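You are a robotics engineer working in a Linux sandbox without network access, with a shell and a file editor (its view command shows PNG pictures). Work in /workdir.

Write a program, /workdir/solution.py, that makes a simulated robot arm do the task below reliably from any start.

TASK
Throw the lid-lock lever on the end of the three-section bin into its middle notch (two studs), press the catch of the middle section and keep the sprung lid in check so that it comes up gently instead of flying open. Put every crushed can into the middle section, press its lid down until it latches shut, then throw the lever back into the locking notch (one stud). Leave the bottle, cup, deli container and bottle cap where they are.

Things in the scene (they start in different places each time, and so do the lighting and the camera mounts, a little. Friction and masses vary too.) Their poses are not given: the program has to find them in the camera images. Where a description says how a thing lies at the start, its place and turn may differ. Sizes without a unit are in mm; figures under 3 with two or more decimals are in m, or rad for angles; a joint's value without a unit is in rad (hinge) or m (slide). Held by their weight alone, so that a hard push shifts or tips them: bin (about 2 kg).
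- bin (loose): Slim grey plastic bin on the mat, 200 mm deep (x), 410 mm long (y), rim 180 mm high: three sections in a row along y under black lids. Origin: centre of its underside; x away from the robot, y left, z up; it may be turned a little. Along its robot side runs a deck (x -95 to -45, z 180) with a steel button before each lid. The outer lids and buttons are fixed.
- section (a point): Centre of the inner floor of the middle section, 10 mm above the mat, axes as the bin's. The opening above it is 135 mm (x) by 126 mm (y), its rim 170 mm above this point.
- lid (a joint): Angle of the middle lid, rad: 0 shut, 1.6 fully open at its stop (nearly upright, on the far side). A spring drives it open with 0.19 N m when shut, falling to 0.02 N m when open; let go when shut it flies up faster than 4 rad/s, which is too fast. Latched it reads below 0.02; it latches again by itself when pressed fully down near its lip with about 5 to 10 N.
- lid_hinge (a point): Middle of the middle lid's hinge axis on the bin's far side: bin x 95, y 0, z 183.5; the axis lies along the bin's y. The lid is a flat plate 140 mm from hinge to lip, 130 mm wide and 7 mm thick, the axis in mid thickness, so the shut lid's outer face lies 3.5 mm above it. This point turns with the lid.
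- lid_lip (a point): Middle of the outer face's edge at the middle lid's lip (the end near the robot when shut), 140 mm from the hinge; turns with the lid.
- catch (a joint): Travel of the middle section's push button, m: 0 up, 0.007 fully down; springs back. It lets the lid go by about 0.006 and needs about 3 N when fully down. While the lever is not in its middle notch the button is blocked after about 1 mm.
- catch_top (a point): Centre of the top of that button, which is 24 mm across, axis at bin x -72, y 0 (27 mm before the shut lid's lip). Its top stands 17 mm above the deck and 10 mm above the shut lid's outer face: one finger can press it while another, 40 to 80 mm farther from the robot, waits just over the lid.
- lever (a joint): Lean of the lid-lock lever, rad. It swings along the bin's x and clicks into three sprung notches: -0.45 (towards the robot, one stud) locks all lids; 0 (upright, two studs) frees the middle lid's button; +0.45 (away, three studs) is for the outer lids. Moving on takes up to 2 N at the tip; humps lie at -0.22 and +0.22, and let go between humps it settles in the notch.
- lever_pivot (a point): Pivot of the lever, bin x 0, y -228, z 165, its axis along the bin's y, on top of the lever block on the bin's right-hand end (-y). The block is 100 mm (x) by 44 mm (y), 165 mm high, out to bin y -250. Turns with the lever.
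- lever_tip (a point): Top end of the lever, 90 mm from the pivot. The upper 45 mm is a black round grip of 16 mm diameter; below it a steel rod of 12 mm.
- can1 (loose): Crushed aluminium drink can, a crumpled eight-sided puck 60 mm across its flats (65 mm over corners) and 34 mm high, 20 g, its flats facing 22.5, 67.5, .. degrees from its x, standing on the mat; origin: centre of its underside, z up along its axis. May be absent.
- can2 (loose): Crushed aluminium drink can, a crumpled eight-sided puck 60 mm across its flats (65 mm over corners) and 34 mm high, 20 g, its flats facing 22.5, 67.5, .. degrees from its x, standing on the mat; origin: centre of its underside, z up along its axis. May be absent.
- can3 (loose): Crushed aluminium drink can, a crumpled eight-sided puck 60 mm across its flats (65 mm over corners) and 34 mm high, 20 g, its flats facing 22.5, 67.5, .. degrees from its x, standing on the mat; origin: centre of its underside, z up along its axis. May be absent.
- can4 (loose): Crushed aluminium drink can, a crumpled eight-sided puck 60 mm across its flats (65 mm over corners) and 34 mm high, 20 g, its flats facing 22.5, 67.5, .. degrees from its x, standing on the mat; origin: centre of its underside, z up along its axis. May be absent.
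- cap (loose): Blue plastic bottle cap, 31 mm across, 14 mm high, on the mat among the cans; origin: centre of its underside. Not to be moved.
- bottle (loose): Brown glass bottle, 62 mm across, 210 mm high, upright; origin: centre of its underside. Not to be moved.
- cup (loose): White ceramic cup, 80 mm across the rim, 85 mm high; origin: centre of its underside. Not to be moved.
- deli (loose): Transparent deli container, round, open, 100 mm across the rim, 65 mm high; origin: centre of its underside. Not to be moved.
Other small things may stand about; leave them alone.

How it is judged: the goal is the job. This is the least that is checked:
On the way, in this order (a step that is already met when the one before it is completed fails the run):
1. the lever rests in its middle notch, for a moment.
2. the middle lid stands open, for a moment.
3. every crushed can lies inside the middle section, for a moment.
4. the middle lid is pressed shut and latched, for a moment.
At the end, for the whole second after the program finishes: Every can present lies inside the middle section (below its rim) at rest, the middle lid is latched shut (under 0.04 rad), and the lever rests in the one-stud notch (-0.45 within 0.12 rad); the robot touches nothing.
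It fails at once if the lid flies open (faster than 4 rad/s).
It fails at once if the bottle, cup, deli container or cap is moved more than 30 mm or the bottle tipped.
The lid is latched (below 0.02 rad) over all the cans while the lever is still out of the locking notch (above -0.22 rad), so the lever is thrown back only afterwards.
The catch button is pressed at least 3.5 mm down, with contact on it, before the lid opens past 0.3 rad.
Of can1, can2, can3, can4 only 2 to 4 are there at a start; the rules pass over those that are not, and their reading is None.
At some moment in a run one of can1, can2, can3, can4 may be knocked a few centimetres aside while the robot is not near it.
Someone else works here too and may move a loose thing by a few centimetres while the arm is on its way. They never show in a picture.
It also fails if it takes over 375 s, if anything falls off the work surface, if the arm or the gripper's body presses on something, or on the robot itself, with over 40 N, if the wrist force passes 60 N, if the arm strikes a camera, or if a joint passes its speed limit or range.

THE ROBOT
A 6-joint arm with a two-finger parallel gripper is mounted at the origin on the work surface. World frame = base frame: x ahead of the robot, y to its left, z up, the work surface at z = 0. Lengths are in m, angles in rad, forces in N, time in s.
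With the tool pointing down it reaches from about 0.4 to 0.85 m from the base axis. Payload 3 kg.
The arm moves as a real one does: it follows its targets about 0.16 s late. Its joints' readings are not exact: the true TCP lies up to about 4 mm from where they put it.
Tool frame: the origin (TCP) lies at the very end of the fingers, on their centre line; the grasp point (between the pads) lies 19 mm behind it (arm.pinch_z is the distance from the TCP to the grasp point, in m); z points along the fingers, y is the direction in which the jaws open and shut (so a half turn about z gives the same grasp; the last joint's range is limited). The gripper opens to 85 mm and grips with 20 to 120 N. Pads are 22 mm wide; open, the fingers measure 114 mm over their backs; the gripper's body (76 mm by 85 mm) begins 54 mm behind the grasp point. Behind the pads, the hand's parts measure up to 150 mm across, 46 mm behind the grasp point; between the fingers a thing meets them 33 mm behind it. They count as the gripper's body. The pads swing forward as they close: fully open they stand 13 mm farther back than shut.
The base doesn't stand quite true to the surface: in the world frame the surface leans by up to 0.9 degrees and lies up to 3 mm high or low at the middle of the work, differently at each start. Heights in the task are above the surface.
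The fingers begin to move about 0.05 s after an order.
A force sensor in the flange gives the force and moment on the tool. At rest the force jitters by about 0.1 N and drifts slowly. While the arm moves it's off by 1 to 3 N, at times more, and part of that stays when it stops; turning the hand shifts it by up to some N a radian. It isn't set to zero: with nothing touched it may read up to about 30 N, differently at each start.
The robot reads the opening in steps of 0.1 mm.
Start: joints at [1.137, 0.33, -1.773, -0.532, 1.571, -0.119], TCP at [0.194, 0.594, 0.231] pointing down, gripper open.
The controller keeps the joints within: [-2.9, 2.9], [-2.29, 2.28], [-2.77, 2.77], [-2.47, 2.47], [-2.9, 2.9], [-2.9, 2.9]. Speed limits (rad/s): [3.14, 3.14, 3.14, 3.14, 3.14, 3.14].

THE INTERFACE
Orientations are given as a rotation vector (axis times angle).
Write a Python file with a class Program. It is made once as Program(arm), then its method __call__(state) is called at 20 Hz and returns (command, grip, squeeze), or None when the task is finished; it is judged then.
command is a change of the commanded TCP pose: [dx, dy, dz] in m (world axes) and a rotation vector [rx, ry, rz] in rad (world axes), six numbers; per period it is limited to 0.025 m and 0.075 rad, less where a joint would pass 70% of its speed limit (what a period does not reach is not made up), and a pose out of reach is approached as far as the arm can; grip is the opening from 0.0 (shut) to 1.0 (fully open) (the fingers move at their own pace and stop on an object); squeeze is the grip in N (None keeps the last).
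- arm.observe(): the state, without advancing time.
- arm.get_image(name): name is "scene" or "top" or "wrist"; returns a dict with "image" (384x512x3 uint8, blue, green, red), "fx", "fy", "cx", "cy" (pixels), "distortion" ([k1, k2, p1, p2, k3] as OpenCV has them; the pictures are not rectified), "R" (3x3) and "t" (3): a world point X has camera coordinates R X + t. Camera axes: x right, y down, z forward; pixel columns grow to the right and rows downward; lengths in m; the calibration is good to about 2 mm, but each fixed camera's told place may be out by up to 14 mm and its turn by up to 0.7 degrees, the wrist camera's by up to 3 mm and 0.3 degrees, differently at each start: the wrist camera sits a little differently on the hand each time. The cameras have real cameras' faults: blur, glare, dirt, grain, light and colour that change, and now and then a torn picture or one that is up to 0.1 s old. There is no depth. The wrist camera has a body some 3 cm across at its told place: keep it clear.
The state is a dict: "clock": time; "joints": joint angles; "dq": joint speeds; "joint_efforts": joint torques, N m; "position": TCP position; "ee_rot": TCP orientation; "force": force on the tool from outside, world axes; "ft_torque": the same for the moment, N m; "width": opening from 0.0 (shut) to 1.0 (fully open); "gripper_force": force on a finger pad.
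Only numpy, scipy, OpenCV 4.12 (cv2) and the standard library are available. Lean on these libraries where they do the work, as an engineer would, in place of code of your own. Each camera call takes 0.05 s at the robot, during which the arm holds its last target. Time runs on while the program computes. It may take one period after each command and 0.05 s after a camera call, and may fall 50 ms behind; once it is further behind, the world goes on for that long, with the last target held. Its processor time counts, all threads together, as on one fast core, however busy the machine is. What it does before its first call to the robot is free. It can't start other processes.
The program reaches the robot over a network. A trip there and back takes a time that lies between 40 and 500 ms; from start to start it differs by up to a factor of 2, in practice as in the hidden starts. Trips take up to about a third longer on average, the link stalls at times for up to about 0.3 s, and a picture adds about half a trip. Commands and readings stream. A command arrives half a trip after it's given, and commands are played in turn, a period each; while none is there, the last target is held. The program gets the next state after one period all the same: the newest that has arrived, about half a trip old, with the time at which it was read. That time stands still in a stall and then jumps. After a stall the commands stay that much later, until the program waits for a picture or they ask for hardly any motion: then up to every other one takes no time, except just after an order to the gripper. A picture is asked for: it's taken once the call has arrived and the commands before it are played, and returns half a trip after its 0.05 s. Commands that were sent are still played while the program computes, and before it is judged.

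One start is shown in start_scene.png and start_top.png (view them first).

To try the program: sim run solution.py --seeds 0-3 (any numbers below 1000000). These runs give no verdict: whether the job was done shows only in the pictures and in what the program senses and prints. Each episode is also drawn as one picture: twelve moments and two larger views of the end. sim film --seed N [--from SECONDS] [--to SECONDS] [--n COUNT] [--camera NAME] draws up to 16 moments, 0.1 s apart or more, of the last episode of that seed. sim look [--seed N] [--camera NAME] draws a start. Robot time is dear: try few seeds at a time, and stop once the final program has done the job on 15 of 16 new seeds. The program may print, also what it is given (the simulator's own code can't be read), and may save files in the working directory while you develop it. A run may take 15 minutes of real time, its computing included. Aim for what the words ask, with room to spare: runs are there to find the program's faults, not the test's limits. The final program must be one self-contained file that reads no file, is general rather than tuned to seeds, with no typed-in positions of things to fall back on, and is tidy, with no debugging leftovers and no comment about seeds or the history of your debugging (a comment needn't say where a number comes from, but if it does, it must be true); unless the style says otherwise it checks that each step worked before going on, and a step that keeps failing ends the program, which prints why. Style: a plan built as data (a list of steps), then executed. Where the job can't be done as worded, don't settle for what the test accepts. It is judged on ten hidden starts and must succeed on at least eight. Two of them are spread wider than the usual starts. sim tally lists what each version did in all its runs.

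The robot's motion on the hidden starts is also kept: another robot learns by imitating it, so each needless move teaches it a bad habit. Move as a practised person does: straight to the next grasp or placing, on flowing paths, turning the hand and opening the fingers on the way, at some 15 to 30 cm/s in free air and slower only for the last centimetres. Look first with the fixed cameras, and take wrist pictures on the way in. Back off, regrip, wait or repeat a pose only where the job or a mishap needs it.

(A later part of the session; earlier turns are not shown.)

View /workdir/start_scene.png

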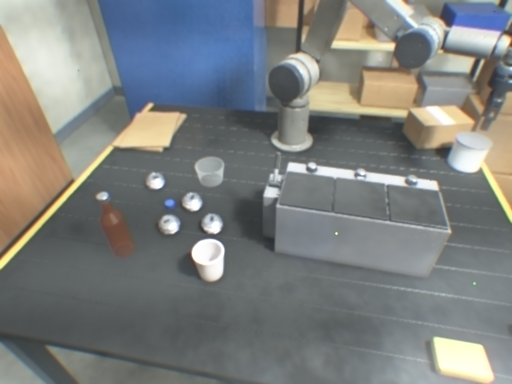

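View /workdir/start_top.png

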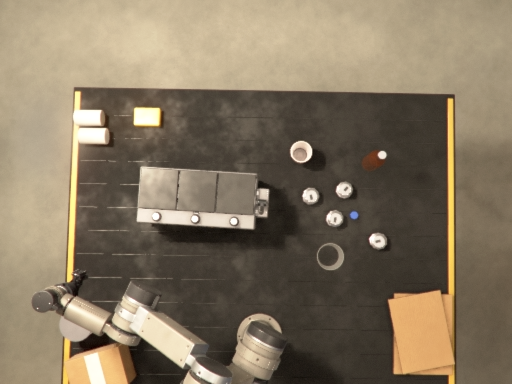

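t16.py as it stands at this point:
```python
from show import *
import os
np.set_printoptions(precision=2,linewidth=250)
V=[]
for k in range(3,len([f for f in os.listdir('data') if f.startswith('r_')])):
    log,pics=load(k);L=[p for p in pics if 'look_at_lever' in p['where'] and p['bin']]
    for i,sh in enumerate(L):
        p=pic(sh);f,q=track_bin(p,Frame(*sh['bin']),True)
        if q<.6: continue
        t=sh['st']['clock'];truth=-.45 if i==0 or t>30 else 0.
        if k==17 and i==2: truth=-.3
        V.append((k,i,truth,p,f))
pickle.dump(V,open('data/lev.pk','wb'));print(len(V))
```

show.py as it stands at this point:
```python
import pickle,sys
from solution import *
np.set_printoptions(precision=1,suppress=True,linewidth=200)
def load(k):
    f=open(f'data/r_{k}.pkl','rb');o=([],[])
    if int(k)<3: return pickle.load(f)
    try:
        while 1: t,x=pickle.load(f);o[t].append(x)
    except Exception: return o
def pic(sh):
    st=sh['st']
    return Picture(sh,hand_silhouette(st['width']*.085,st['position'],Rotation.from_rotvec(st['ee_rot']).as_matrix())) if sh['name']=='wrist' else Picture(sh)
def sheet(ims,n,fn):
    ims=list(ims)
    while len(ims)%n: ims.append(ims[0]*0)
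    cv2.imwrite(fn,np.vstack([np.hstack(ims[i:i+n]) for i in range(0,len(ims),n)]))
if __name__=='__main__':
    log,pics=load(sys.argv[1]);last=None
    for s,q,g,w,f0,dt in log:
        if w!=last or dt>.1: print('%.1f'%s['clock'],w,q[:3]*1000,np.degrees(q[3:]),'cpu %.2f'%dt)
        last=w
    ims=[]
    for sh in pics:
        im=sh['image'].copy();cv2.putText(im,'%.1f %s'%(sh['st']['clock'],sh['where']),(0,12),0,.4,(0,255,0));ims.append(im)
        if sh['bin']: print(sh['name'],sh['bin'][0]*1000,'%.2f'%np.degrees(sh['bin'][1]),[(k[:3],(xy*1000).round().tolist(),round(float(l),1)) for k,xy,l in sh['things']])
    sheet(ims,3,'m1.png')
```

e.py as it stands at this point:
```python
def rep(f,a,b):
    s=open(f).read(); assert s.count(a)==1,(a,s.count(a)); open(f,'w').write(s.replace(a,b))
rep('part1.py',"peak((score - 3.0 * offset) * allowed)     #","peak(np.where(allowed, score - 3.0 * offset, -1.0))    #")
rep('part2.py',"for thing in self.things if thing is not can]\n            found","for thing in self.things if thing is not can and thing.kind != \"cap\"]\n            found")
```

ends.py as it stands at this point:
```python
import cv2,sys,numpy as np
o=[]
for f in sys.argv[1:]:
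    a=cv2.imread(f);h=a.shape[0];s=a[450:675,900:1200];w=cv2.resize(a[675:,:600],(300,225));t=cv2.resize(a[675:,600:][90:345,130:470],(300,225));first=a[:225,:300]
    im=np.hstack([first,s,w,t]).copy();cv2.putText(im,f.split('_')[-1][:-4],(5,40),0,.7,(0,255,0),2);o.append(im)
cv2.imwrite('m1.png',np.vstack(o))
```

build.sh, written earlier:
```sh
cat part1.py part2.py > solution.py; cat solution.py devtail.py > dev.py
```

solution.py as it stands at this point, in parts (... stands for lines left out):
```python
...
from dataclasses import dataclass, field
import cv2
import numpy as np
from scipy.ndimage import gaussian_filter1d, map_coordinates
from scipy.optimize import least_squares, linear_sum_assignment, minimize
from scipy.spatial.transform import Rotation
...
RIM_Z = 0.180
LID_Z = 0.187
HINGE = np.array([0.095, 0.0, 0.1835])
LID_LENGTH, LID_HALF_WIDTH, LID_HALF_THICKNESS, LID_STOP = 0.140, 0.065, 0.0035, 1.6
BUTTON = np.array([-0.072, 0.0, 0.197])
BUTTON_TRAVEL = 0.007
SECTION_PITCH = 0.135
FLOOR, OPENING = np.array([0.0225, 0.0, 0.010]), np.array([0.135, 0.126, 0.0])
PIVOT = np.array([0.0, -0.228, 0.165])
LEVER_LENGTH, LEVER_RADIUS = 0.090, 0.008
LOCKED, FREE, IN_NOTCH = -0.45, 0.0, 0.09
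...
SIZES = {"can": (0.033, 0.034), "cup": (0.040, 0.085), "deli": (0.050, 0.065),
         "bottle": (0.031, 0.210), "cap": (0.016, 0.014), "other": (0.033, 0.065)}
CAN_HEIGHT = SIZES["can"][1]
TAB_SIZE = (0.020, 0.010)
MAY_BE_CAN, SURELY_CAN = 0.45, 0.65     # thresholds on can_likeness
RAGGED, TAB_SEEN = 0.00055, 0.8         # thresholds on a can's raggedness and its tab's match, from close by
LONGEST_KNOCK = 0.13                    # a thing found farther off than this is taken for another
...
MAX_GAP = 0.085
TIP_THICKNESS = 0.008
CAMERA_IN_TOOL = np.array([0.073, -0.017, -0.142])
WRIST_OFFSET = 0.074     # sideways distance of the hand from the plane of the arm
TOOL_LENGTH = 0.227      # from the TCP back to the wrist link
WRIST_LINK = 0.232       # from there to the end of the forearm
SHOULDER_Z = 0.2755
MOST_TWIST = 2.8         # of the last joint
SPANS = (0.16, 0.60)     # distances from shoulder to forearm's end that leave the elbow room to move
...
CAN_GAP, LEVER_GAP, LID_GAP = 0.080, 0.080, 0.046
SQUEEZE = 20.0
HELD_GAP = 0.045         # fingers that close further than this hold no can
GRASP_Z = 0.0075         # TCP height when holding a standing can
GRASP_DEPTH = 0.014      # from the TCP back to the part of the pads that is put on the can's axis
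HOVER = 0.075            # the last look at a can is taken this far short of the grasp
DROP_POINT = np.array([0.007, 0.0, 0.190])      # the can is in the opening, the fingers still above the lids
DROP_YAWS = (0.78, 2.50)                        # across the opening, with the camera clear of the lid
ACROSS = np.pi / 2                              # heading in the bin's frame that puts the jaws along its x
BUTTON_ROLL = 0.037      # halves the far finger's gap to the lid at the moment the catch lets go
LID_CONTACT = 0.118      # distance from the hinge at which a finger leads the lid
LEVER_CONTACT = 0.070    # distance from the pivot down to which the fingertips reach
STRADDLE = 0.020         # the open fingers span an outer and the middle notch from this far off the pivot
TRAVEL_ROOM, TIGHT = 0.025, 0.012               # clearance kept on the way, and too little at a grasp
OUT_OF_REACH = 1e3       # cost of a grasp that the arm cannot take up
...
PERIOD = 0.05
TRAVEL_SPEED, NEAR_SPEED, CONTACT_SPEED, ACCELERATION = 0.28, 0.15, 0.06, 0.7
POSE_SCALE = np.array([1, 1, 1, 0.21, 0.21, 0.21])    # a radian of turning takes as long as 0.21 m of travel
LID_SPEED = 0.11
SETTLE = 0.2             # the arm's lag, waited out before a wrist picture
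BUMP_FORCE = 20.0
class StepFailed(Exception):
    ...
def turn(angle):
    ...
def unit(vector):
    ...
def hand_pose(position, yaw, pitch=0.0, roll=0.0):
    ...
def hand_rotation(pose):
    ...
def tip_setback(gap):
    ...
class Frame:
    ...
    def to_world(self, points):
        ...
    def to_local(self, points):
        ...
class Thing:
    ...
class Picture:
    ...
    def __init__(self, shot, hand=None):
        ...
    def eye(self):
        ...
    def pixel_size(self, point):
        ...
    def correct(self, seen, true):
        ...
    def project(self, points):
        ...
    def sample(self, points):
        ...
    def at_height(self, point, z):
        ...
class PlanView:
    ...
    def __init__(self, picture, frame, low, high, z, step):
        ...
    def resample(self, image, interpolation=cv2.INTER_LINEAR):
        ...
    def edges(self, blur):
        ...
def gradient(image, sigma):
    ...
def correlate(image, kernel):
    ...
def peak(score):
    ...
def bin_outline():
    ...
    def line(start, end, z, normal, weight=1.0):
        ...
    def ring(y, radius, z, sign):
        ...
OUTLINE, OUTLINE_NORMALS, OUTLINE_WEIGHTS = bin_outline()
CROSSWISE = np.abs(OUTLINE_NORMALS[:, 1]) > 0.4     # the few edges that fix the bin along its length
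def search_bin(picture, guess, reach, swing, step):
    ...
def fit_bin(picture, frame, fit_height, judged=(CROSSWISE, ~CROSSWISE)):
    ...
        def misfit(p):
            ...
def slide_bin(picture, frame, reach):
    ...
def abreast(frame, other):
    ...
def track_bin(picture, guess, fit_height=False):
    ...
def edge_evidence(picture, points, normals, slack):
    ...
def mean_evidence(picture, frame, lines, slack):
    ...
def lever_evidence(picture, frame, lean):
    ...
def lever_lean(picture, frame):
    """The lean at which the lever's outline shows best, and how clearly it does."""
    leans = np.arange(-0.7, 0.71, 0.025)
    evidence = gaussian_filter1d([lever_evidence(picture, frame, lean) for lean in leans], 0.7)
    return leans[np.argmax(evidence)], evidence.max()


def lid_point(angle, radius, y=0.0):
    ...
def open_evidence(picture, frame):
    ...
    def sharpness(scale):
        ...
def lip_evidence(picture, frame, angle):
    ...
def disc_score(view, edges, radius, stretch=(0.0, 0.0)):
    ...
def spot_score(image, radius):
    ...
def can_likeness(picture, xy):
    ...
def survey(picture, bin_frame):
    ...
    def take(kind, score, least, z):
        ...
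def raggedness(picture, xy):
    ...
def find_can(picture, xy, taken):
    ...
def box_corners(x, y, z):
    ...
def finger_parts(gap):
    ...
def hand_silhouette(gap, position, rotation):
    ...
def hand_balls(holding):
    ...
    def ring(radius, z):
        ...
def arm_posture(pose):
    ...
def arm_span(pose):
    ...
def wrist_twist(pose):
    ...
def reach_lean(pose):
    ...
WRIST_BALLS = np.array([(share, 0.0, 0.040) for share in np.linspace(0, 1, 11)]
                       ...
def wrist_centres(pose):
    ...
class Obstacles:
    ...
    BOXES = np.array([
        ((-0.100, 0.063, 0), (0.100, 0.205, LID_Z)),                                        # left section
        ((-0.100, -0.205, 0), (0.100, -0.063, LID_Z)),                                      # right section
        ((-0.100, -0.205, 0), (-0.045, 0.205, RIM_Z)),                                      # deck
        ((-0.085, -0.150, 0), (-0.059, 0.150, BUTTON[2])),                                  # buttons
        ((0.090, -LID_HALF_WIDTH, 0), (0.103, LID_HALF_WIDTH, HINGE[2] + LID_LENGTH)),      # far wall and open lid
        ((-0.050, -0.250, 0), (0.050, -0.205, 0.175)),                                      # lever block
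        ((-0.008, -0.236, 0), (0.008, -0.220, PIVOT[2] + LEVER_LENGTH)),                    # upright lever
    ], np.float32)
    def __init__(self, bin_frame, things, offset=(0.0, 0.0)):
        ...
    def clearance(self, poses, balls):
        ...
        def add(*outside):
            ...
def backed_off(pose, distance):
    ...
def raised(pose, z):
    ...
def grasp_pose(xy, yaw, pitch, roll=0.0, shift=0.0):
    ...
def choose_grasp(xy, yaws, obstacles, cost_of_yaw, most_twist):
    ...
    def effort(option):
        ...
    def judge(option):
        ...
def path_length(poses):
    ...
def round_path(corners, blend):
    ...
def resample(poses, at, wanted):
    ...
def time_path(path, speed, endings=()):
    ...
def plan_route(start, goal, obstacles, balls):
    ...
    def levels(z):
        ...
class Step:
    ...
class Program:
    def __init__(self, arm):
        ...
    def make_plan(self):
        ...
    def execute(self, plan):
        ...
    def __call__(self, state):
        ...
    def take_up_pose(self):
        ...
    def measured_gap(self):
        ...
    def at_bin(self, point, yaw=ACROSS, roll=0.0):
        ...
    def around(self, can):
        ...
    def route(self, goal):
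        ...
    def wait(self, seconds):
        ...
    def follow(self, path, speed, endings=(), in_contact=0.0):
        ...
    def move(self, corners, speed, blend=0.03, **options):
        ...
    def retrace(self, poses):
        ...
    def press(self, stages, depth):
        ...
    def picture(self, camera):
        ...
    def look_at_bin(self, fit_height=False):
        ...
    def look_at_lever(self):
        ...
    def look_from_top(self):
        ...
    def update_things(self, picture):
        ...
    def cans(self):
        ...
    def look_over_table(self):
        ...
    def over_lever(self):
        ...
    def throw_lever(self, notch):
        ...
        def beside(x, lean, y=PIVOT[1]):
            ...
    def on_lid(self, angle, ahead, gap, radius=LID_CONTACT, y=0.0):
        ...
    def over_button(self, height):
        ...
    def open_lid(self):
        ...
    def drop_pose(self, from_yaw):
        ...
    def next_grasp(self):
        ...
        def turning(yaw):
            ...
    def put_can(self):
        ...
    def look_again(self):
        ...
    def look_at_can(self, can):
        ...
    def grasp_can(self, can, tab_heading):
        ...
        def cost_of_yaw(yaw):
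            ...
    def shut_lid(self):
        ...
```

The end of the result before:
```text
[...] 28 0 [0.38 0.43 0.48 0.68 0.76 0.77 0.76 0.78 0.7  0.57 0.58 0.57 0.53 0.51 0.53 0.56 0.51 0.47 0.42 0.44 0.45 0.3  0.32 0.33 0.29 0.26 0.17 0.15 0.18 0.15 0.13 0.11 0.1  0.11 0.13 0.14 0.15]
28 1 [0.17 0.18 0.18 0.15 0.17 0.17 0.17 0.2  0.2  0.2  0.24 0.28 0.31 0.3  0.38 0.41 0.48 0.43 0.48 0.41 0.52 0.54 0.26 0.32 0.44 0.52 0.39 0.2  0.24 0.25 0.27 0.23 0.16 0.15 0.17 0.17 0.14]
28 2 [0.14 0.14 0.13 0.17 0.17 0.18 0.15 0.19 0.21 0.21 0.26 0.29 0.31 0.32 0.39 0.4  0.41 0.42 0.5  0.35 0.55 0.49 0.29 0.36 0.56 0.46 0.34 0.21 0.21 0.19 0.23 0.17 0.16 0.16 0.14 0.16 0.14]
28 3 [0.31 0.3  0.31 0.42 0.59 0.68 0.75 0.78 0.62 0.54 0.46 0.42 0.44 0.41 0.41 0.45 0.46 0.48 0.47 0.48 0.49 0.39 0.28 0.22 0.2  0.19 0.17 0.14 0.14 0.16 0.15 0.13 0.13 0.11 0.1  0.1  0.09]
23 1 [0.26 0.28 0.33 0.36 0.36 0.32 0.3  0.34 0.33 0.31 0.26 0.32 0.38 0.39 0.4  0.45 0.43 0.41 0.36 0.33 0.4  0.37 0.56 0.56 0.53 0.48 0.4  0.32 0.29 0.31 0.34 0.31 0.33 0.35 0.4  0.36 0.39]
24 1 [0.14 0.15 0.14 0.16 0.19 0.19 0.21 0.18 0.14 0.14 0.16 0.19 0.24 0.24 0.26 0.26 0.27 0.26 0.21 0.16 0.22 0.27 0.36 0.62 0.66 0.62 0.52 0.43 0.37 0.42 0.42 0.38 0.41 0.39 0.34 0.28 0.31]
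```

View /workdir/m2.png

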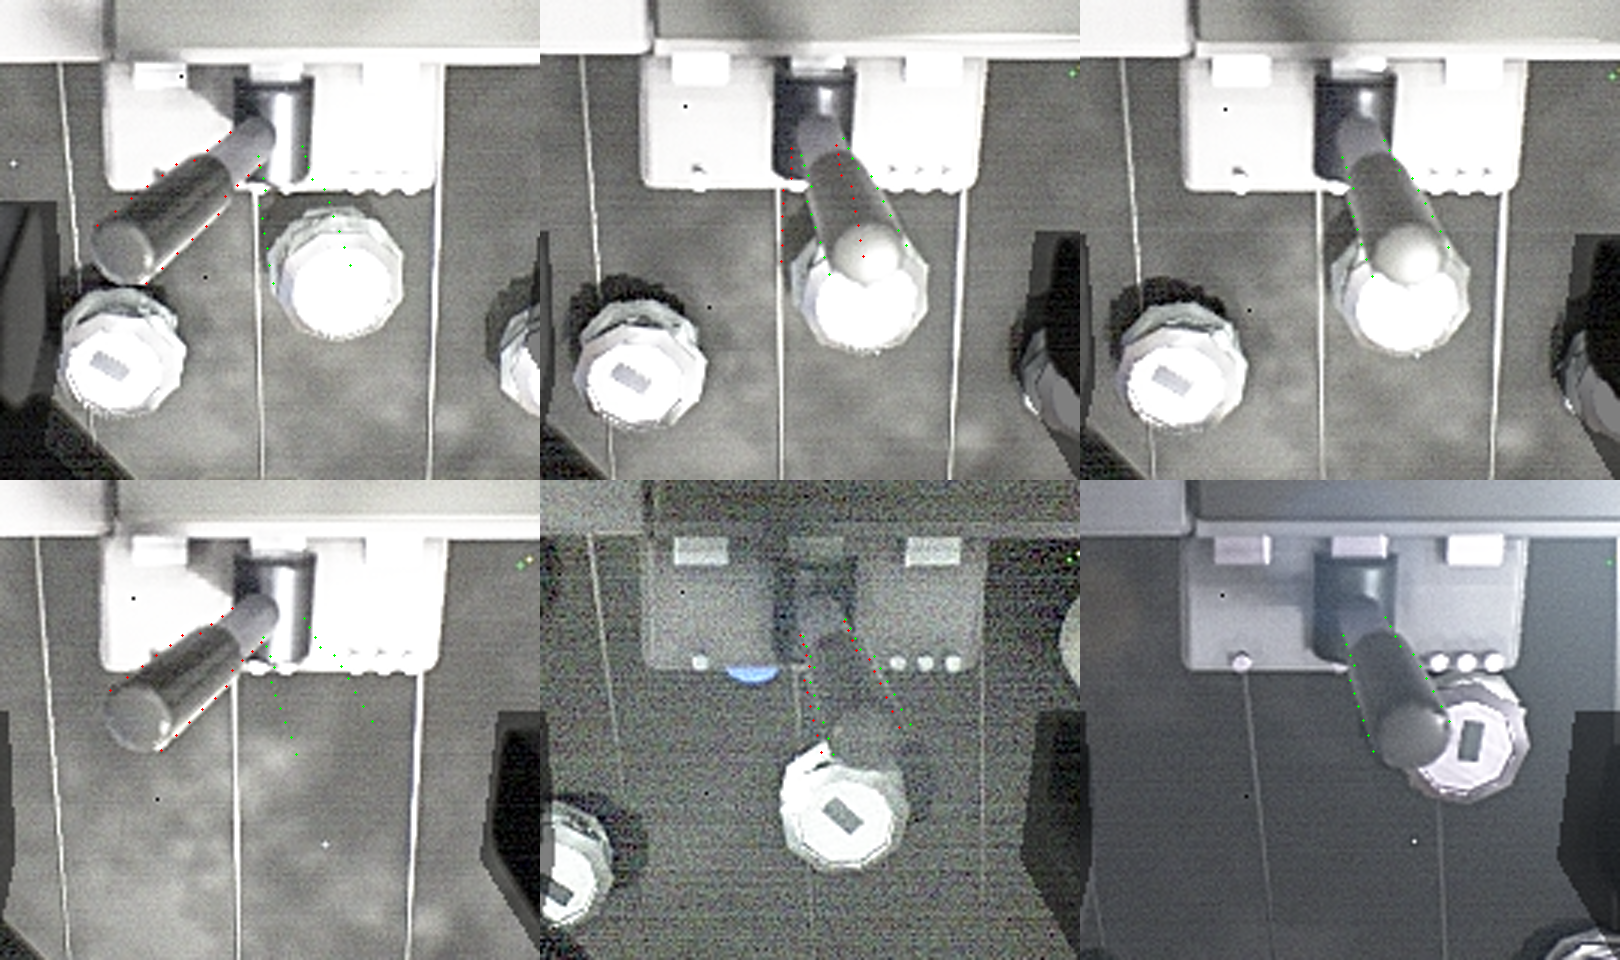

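```bash
cd /workdir && python3 t16.py && python3 - <<'E'
from show import *
V=pickle.load(open('data/lev.pk','rb'));leans=np.arange(-.7,.71,.025);o=[]
near=np.abs(leans[:,None]-[-.45,0,.45]).min(1)<.06
for k,i,t,p,f in V:
    if (k,i)==(4,1): t=-.25
    e=gaussian_filter1d([lever_evidence(p,f,a) for a in leans],.7);tr=e[abs(leans-t)<.06].max()
    if t in(-.25,-.3): print('off-notch truth',k,i,'%.2f best notch %.2f'%(tr,e[near].max()));continue
    o.append((round(float(tr-e[~near&(abs(leans-t)>.085)].max()),2),round(float(tr-e[near&(abs(leans-t)>.2)].max()),2),k,i))
print('vs off-notch',sorted(o)[:8]);print('vs other notch',sorted(o,key=lambda x:x[1])[:6],len(o))
E
```

```text
78
off-notch truth 4 1 0.76 best notch 0.39
off-notch truth 17 2 0.65 best notch 0.42
vs off-notch [(-0.03, 0.27, 28, 1), (0.0, 0.29, 28, 2), (0.08, 0.06, 24, 0), (0.08, 0.15, 22, 0), (0.09, 0.22, 12, 0), (0.1, 0.14, 10, 2), (0.1, 0.14, 25, 3), (0.12, 0.13, 20, 2)]
vs other notch [(0.08, 0.06, 24, 0), (0.13, 0.13, 10, 1), (0.12, 0.13, 20, 2), (0.1, 0.14, 10, 2), (0.1, 0.14, 25, 3), (0.17, 0.15, 12, 2)] 76
```

```bash
cd /workdir && cat > e.py <<'E'
def rep(f,a,b):
    s=open(f).read(); assert s.count(a)==1,(a,s.count(a)); open(f,'w').write(s.replace(a,b))
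rep('part1.py','''    return leans[np.argmax(evidence)], evidence.max()
''','''    # The lever is sprung into its notches, so a lean between them has to show clearly better to be believed.
    notched = np.abs(leans[:, None] - [LOCKED, FREE, -LOCKED]).min(1) < 0.06
    best = np.argmax(evidence + 0.1 * notched)
    return leans[best], evidence[best]
''')
E
python3 e.py; sh build.sh; awk 'length>120{print FNR": "length}' solution.py; python3 - <<'E'
from show import *
V=pickle.load(open('data/lev.pk','rb'))
print([(k,i,t,round(float(a),2),round(float(e),2)) for k,i,t,p,f in V for a,e in [lever_lean(p,f)] if abs(a-t)>.055 or e<.42 or k==17])
E
md5sum solution.py; sim run solution.py --seeds 311,400-403 | grep -v drawn; python3 ends.py $(ls -t pics/film_*_311.png | head -1) pics/film_*_40[0-3].png
```

View /workdir/m1.png

```text
[(4, 1, 0.0, -0.25, 0.76), (10, 1, 0.0, 0.0, 0.39), (10, 2, 0.0, 0.0, 0.4), (17, 0, -0.45, -0.45, 0.61), (17, 1, 0.0, -0.05, 0.62), (17, 2, -0.3, -0.3, 0.65), (17, 3, -0.45, -0.45, 0.61)]
24b29209a589fb0afbbaceb951743e6b  solution.py
seed 311: ran (69.05 s, 1.48 s of it while the program computed)
  peaks (forces smoothed over 0.04 s; joint_speed as a share of its limit): {'wrist_N': 17.72, 'joint_speed': 0.4}; upsets: ['can2 knocked at 37.1 s']
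  printed:
    4 cans are in, the lid is latched and the lever is in its locking notch.
seed 400: ran (49.06 s, 1.32 s of it while the program computed)
  peaks (forces smoothed over 0.04 s; joint_speed as a share of its limit): {'wrist_N': 18.29, 'joint_speed': 0.42}
  printed:
    2 cans are in, the lid is latched and the lever is in its locking notch.
seed 401: ran (64.08 s, 1.3 s of it while the program computed)
  peaks (forces smoothed over 0.04 s; joint_speed as a share of its limit): {'wrist_N': 18.72, 'joint_speed': 0.33}; upsets: ['bin was moved 19 mm at 12.5 s']
  printed:
    Trying again to let the lid up gently: the lid stayed shut
    2 cans are in, the lid is latched and the lever is in its locking notch.
seed 402: ran (53.82 s, 1.38 s of it while the program computed)
  peaks (forces smoothed over 0.04 s; joint_speed as a share of its limit): {'wrist_N': 17.29, 'joint_speed': 0.4}; upsets: ['can1 was moved 20 mm at 5.1 s']
  printed:
    3 cans are in, the lid is latched and the lever is in its locking notch.
seed 403: ran (50.35 s, 0.93 s of it while the program computed)
  peaks (forces smoothed over 0.04 s; joint_speed as a share of its limit): {'wrist_N': 18.46, 'joint_speed': 0.44}; upsets: ['can2 knocked at 7.0 s', 'bin was moved 28 mm at 9.2 s']
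  printed:
    2 cans are in, the lid is latched and the lever is in its locking notch.
5 run
```

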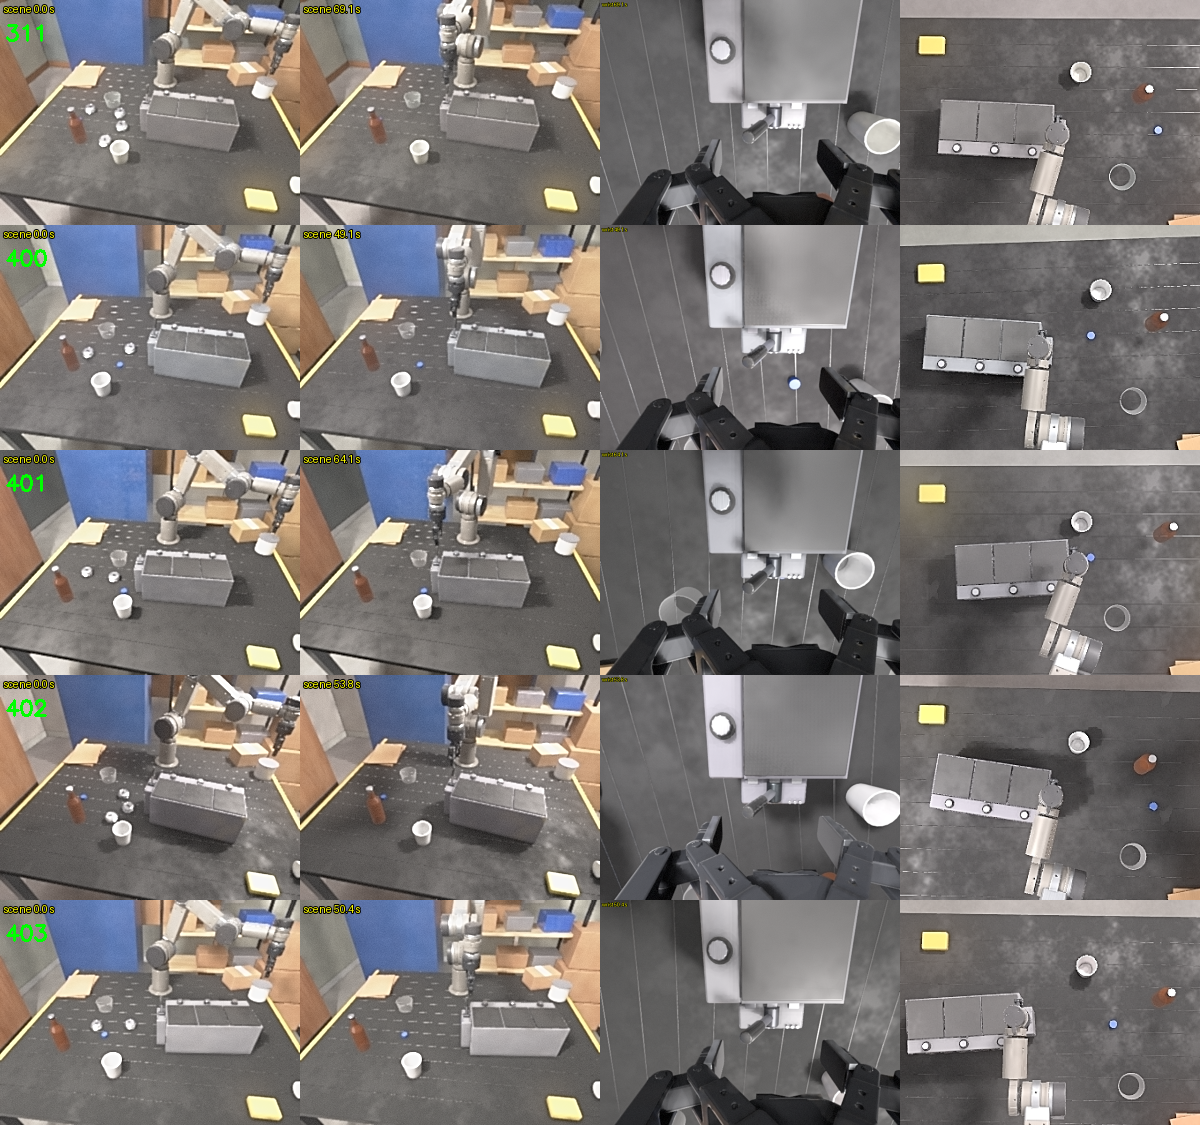

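```bash
cd /workdir && sim run solution.py --seeds 404-407 | grep -v drawn; python3 ends.py pics/film_*_40[4-7].png
```

View /workdir/m1.png

```text
seed 404: ran (47.52 s, 1.32 s of it while the program computed)
  peaks (forces smoothed over 0.04 s; joint_speed as a share of its limit): {'wrist_N': 18.66, 'joint_speed': 0.39}; upsets: ['can1 was moved 27 mm at 28.4 s']
  printed:
    2 cans are in, the lid is latched and the lever is in its locking notch.
seed 405: ran (57.77 s, 1.52 s of it while the program computed)
  peaks (forces smoothed over 0.04 s; joint_speed as a share of its limit): {'wrist_N': 17.78, 'joint_speed': 0.44}; upsets: ['can4 knocked at 51.9 s']
  printed:
    3 cans are in, the lid is latched and the lever is in its locking notch.
seed 406: ran (56.55 s, 1.35 s of it while the program computed)
  peaks (forces smoothed over 0.04 s; joint_speed as a share of its limit): {'wrist_N': 18.37, 'joint_speed': 0.34}; upsets: ['can4 knocked at 22.1 s']
  printed:
    3 cans are in, the lid is latched and the lever is in its locking notch.
seed 407: ran (61.68 s, 1.53 s of it while the program computed)
  peaks (forces smoothed over 0.04 s; joint_speed as a share of its limit): {'wrist_N': 17.64, 'joint_speed': 0.36}; upsets: ['can3 knocked at 40.0 s']
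  printed:
    3 cans are in, the lid is latched and the lever is in its locking notch.
4 run
```

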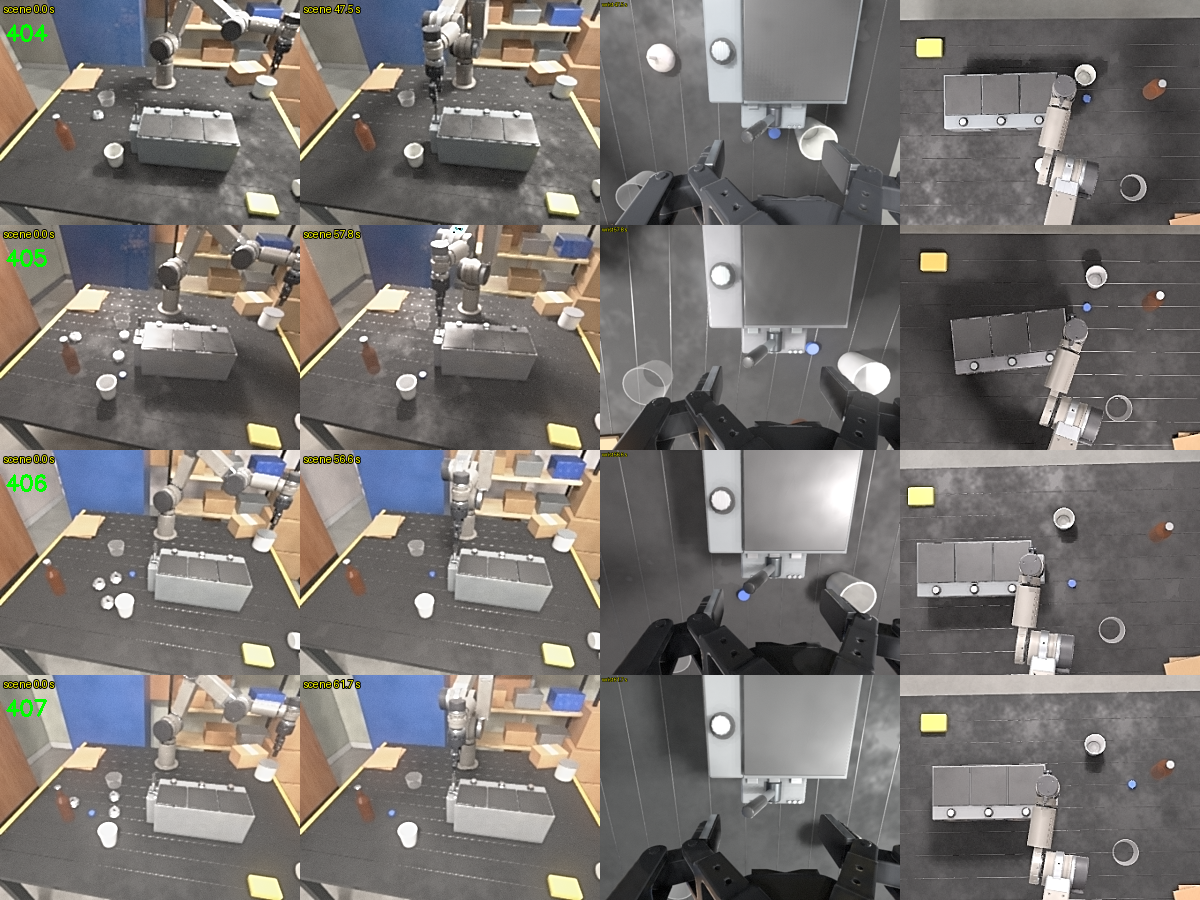

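```bash
cd /workdir && sim run solution.py --seeds 408-411 | grep -v drawn; python3 ends.py pics/film_*_40[89].png pics/film_*_41[01].png
```

View /workdir/m1.png

```text
seed 408: ran (60.27 s, 1.68 s of it while the program computed)
  peaks (forces smoothed over 0.04 s; joint_speed as a share of its limit): {'wrist_N': 16.9, 'joint_speed': 0.36}; upsets: ['can1 was moved 26 mm at 21.5 s', 'can2 knocked at 31.0 s']
  printed:
    3 cans are in, the lid is latched and the lever is in its locking notch.
seed 409: ran (74.72 s, 2.04 s of it while the program computed)
  peaks (forces smoothed over 0.04 s; joint_speed as a share of its limit): {'wrist_N': 18.05, 'joint_speed': 0.35}
  printed:
    4 cans are in, the lid is latched and the lever is in its locking notch.
seed 410: ran (49.31 s, 1.55 s of it while the program computed)
  peaks (forces smoothed over 0.04 s; joint_speed as a share of its limit): {'wrist_N': 17.02, 'joint_speed': 0.35}
  printed:
    2 cans are in, the lid is latched and the lever is in its locking notch.
seed 411: ran (73.01 s, 2.14 s of it while the program computed)
  peaks (forces smoothed over 0.04 s; joint_speed as a share of its limit): {'wrist_N': 18.39, 'joint_speed': 0.44}; upsets: ['can2 knocked at 13.4 s', 'can1 was moved 29 mm at 32.1 s']
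  printed:
    4 cans are in, the lid is latched and the lever is in its locking notch.
4 run
```

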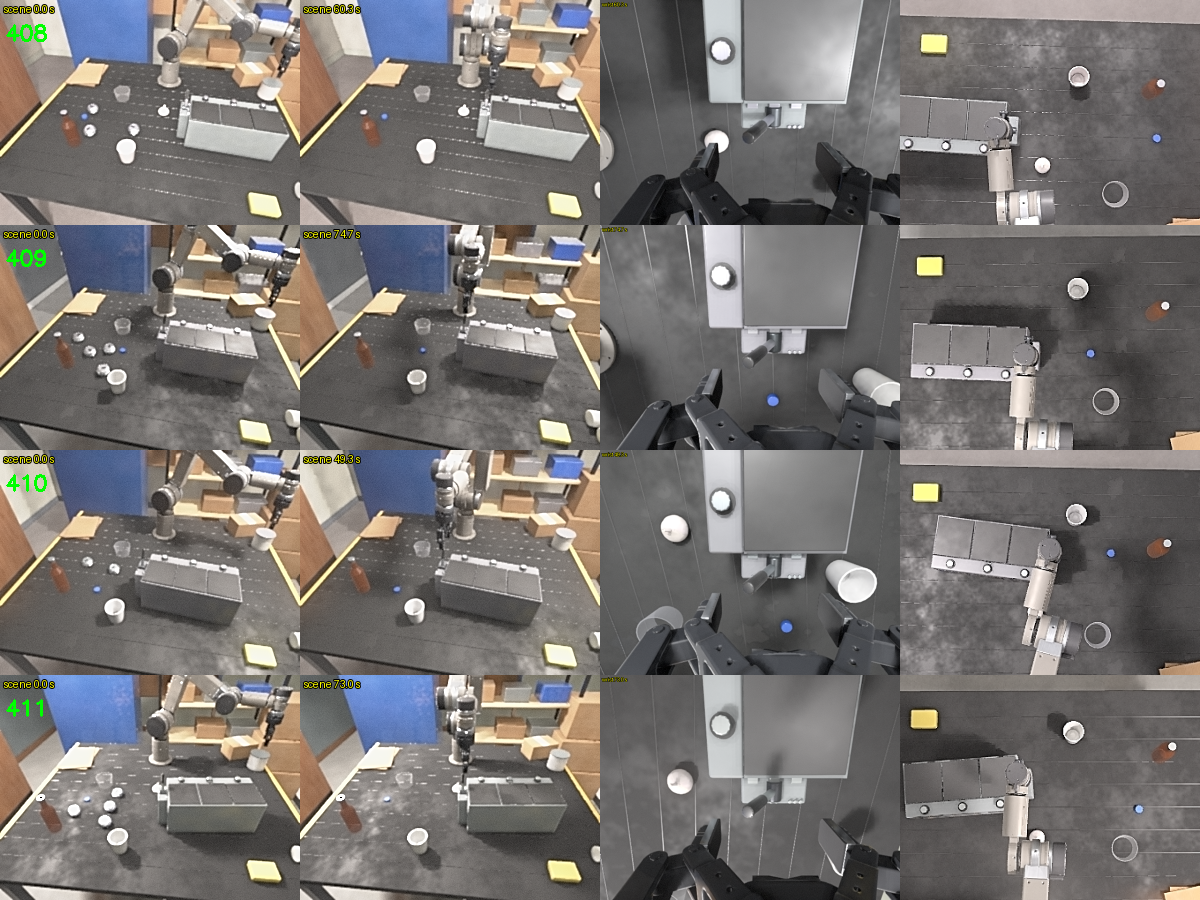

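```bash
cd /workdir && sim run solution.py --seeds 412-415 | grep -v drawn; python3 ends.py pics/film_*_41[2-5].png; sim film --seed 410 --from 12 --to 16.5 --n 16 --camera scene; sim tally; md5sum solution.py
```

View /workdir/m1.png

```text
seed 412: ran (68.27 s, 1.88 s of it while the program computed)
  peaks (forces smoothed over 0.04 s; joint_speed as a share of its limit): {'wrist_N': 18.16, 'joint_speed': 0.39}; upsets: ['can4 knocked at 12.7 s']
  printed:
    4 cans are in, the lid is latched and the lever is in its locking notch.
seed 413: ran (60.3 s, 1.68 s of it while the program computed)
  peaks (forces smoothed over 0.04 s; joint_speed as a share of its limit): {'wrist_N': 18.05, 'joint_speed': 0.35}; upsets: ['can1 was moved 29 mm at 19.8 s']
  printed:
    3 cans are in, the lid is latched and the lever is in its locking notch.
seed 414: ran (57.38 s, 1.26 s of it while the program computed)
  peaks (forces smoothed over 0.04 s; joint_speed as a share of its limit): {'wrist_N': 17.88, 'joint_speed': 0.33}; upsets: ['can1 knocked at 35.4 s']
  printed:
    3 cans are in, the lid is latched and the lever is in its locking notch.
seed 415: ran (66.75 s, 1.54 s of it while the program computed)
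  peaks (forces smoothed over 0.04 s; joint_speed as a share of its limit): {'wrist_N': 16.88, 'joint_speed': 0.4}; upsets: ['can4 knocked at 26.2 s']
  printed:
    4 cans are in, the lid is latched and the lever is in its locking notch.
4 run
picture: /workdir/pics/part_11_410.png
versions 1-13: 27 runs
version 14, dev.py: 3 runs, on seeds 200,206,210; peak wrist force 70 N, highest fall 135 mm
version 15, solution.py: 4 runs, on seeds 210-213; peak wrist force 70 N, highest fall 147 mm
version 16, dev.py: 3 runs, on seeds 206,210,227; peak wrist force 18 N, highest fall 150 mm
version 17, solution.py: 8 runs, on seeds 220-227; peak wrist force 23 N, highest fall 150 mm
version 18, solution.py: 9 runs, on seeds 227,230-237; peak wrist force 18 N, highest fall 140 mm
version 19, dev.py: 1 runs, on seeds 236; peak wrist force 17 N, highest fall 122 mm
version 20, solution.py: 9 runs, on seeds 236,240-247; peak wrist force 19 N, highest fall 149 mm
version 21, dev.py: 1 runs, on seeds 243; peak wrist force 17 N, highest fall 122 mm
version 22, solution.py: 4 runs, on seeds 243,250-252; peak wrist force 18 N, highest fall 148 mm
version 23, solution.py: 12 runs, on seeds 300-311; peak wrist force 23 N, highest fall 144 mm
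version 24, dev.py: 1 runs, on seeds 311; peak wrist force 18 N, highest fall 134 mm
version 25, solution.py as it stands: 17 runs, on seeds 311,400-415; peak wrist force 19 N, highest fall 148 mm
24b29209a589fb0afbbaceb951743e6b  solution.py
```

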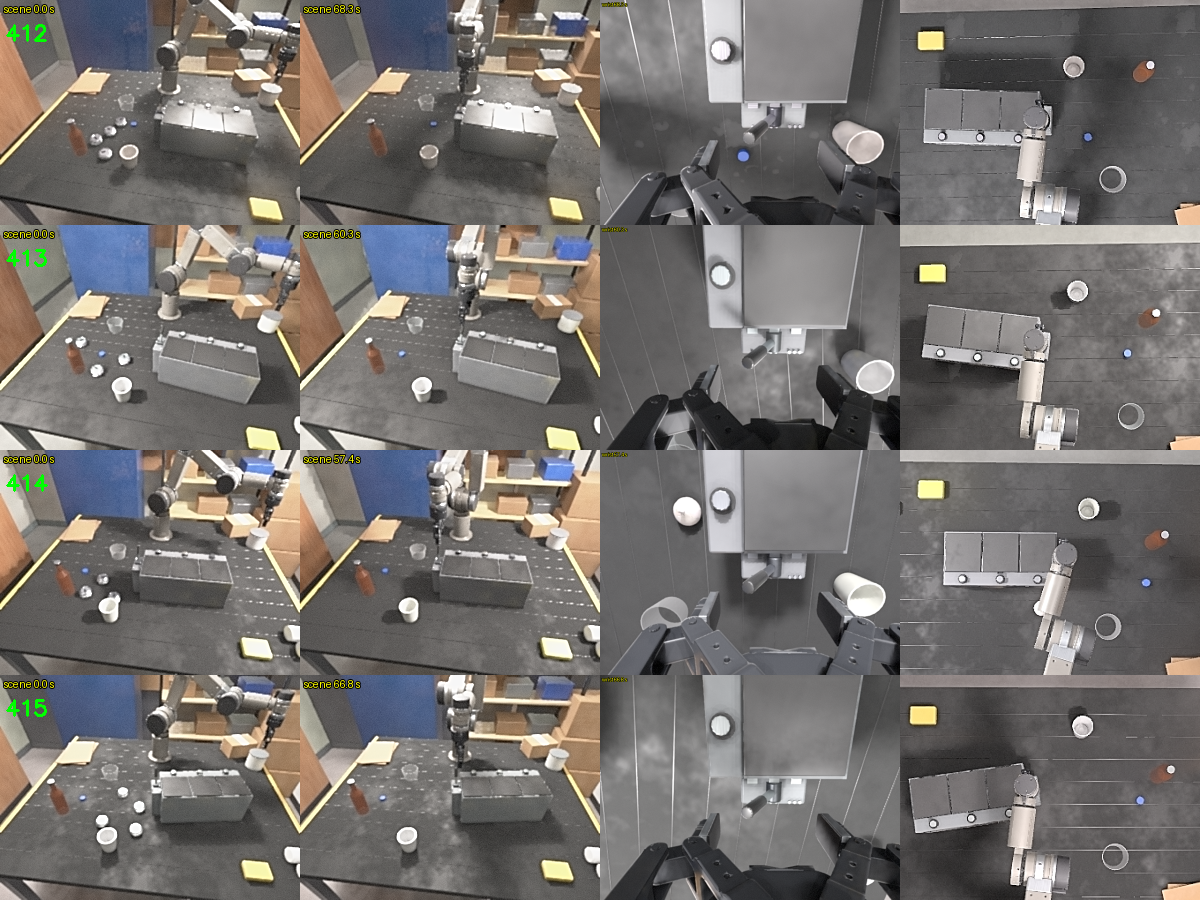

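View /workdir/pics/part_11_410.png

```bash
cd /workdir && sed -n 1,80p solution.py; grep -n "print(" solution.py
```

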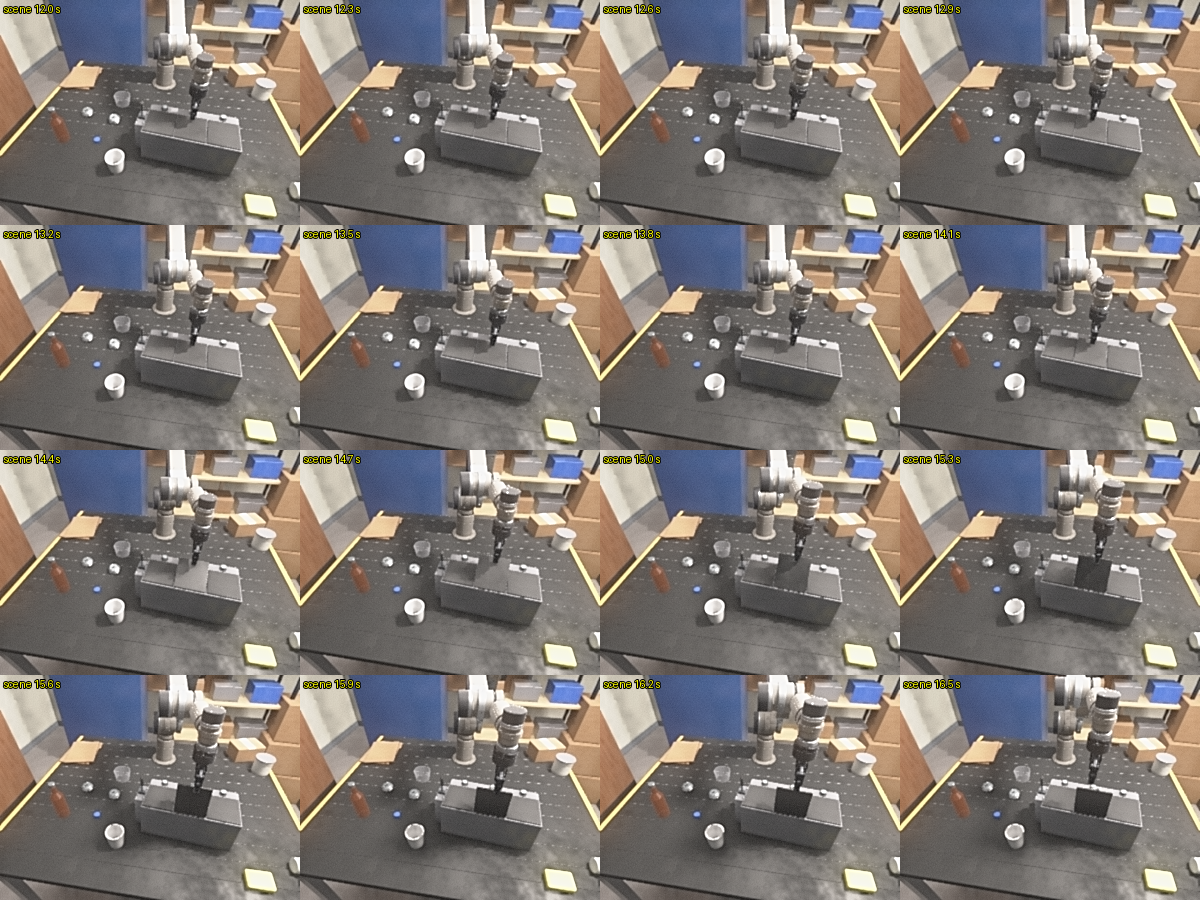

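```text
"""Unlock a three-section bin, open its middle lid gently, put the crushed cans in, shut it and lock it.

The job is a list of steps (Program.make_plan) that Program.execute works through. Each step checks its
own result; one that fails is tried again, and one that keeps failing ends the program.
Lengths are in m, angles in rad, forces in N. A hand pose is [x, y, z, yaw, pitch, roll]: yaw is the
heading of the tool's x axis (the wrist camera's side), pitch leans the hand's body towards that side, and
roll lowers the finger on the tool's +y side.
"""
from dataclasses import dataclass, field

import cv2
import numpy as np
from scipy.ndimage import gaussian_filter1d, map_coordinates
from scipy.optimize import least_squares, linear_sum_assignment, minimize
from scipy.spatial.transform import Rotation

cv2.setNumThreads(1)

# The bin, in its own frame.
RIM_Z = 0.180
LID_Z = 0.187
HINGE = np.array([0.095, 0.0, 0.1835])
LID_LENGTH, LID_HALF_WIDTH, LID_HALF_THICKNESS, LID_STOP = 0.140, 0.065, 0.0035, 1.6
BUTTON = np.array([-0.072, 0.0, 0.197])
BUTTON_TRAVEL = 0.007
SECTION_PITCH = 0.135
FLOOR, OPENING = np.array([0.0225, 0.0, 0.010]), np.array([0.135, 0.126, 0.0])
PIVOT = np.array([0.0, -0.228, 0.165])
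LEVER_LENGTH, LEVER_RADIUS = 0.090, 0.008
LOCKED, FREE, IN_NOTCH = -0.45, 0.0, 0.09

# Radius and height of the things on the mat.
SIZES = {"can": (0.033, 0.034), "cup": (0.040, 0.085), "deli": (0.050, 0.065),
         "bottle": (0.031, 0.210), "cap": (0.016, 0.014), "other": (0.033, 0.065)}
CAN_HEIGHT = SIZES["can"][1]
TAB_SIZE = (0.020, 0.010)
MAY_BE_CAN, SURELY_CAN = 0.45, 0.65     # thresholds on can_likeness
RAGGED, TAB_SEEN = 0.00055, 0.8         # thresholds on a can's raggedness and its tab's match, from close by
LONGEST_KNOCK = 0.13                    # a thing found farther off than this is taken for another

# The arm and the hand.
MAX_GAP = 0.085
TIP_THICKNESS = 0.008
CAMERA_IN_TOOL = np.array([0.073, -0.017, -0.142])
WRIST_OFFSET = 0.074     # sideways distance of the hand from the plane of the arm
TOOL_LENGTH = 0.227      # from the TCP back to the wrist link
WRIST_LINK = 0.232       # from there to the end of the forearm
SHOULDER_Z = 0.2755
MOST_TWIST = 2.8         # of the last joint
SPANS = (0.16, 0.60)     # distances from shoulder to forearm's end that leave the elbow room to move

# How the job is done.
CAN_GAP, LEVER_GAP, LID_GAP = 0.080, 0.080, 0.046
SQUEEZE = 20.0
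HELD_GAP = 0.045         # fingers that close further than this hold no can
GRASP_Z = 0.0075         # TCP height when holding a standing can
GRASP_DEPTH = 0.014      # from the TCP back to the part of the pads that is put on the can's axis
HOVER = 0.075            # the last look at a can is taken this far short of the grasp
DROP_POINT = np.array([0.007, 0.0, 0.190])      # the can is in the opening, the fingers still above the lids
DROP_YAWS = (0.78, 2.50)                        # across the opening, with the camera clear of the lid
ACROSS = np.pi / 2                              # heading in the bin's frame that puts the jaws along its x
BUTTON_ROLL = 0.037      # halves the far finger's gap to the lid at the moment the catch lets go
LID_CONTACT = 0.118      # distance from the hinge at which a finger leads the lid
LEVER_CONTACT = 0.070    # distance from the pivot down to which the fingertips reach
STRADDLE = 0.020         # the open fingers span an outer and the middle notch from this far off the pivot
TRAVEL_ROOM, TIGHT = 0.025, 0.012               # clearance kept on the way, and too little at a grasp
OUT_OF_REACH = 1e3       # cost of a grasp that the arm cannot take up

# Motion.
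PERIOD = 0.05
TRAVEL_SPEED, NEAR_SPEED, CONTACT_SPEED, ACCELERATION = 0.28, 0.15, 0.06, 0.7
POSE_SCALE = np.array([1, 1, 1, 0.21, 0.21, 0.21])    # a radian of turning takes as long as 0.21 m of travel
LID_SPEED = 0.11
SETTLE = 0.2             # the arm's lag, waited out before a wrist picture
BUMP_FORCE = 20.0


class StepFailed(Exception):
    """A step did not do what it should."""

805:                        print(f"Giving up: could not {step.name}: {reason}")
807:                    print(f"Trying again to {step.name}: {reason}")
812:        print(f"{self.cans_put} cans are in, the lid is latched and the lever is in its locking notch.")
814:            print(f"But {self.cans_at_start} cans were seen at the start; the rest could not be found again.")
```

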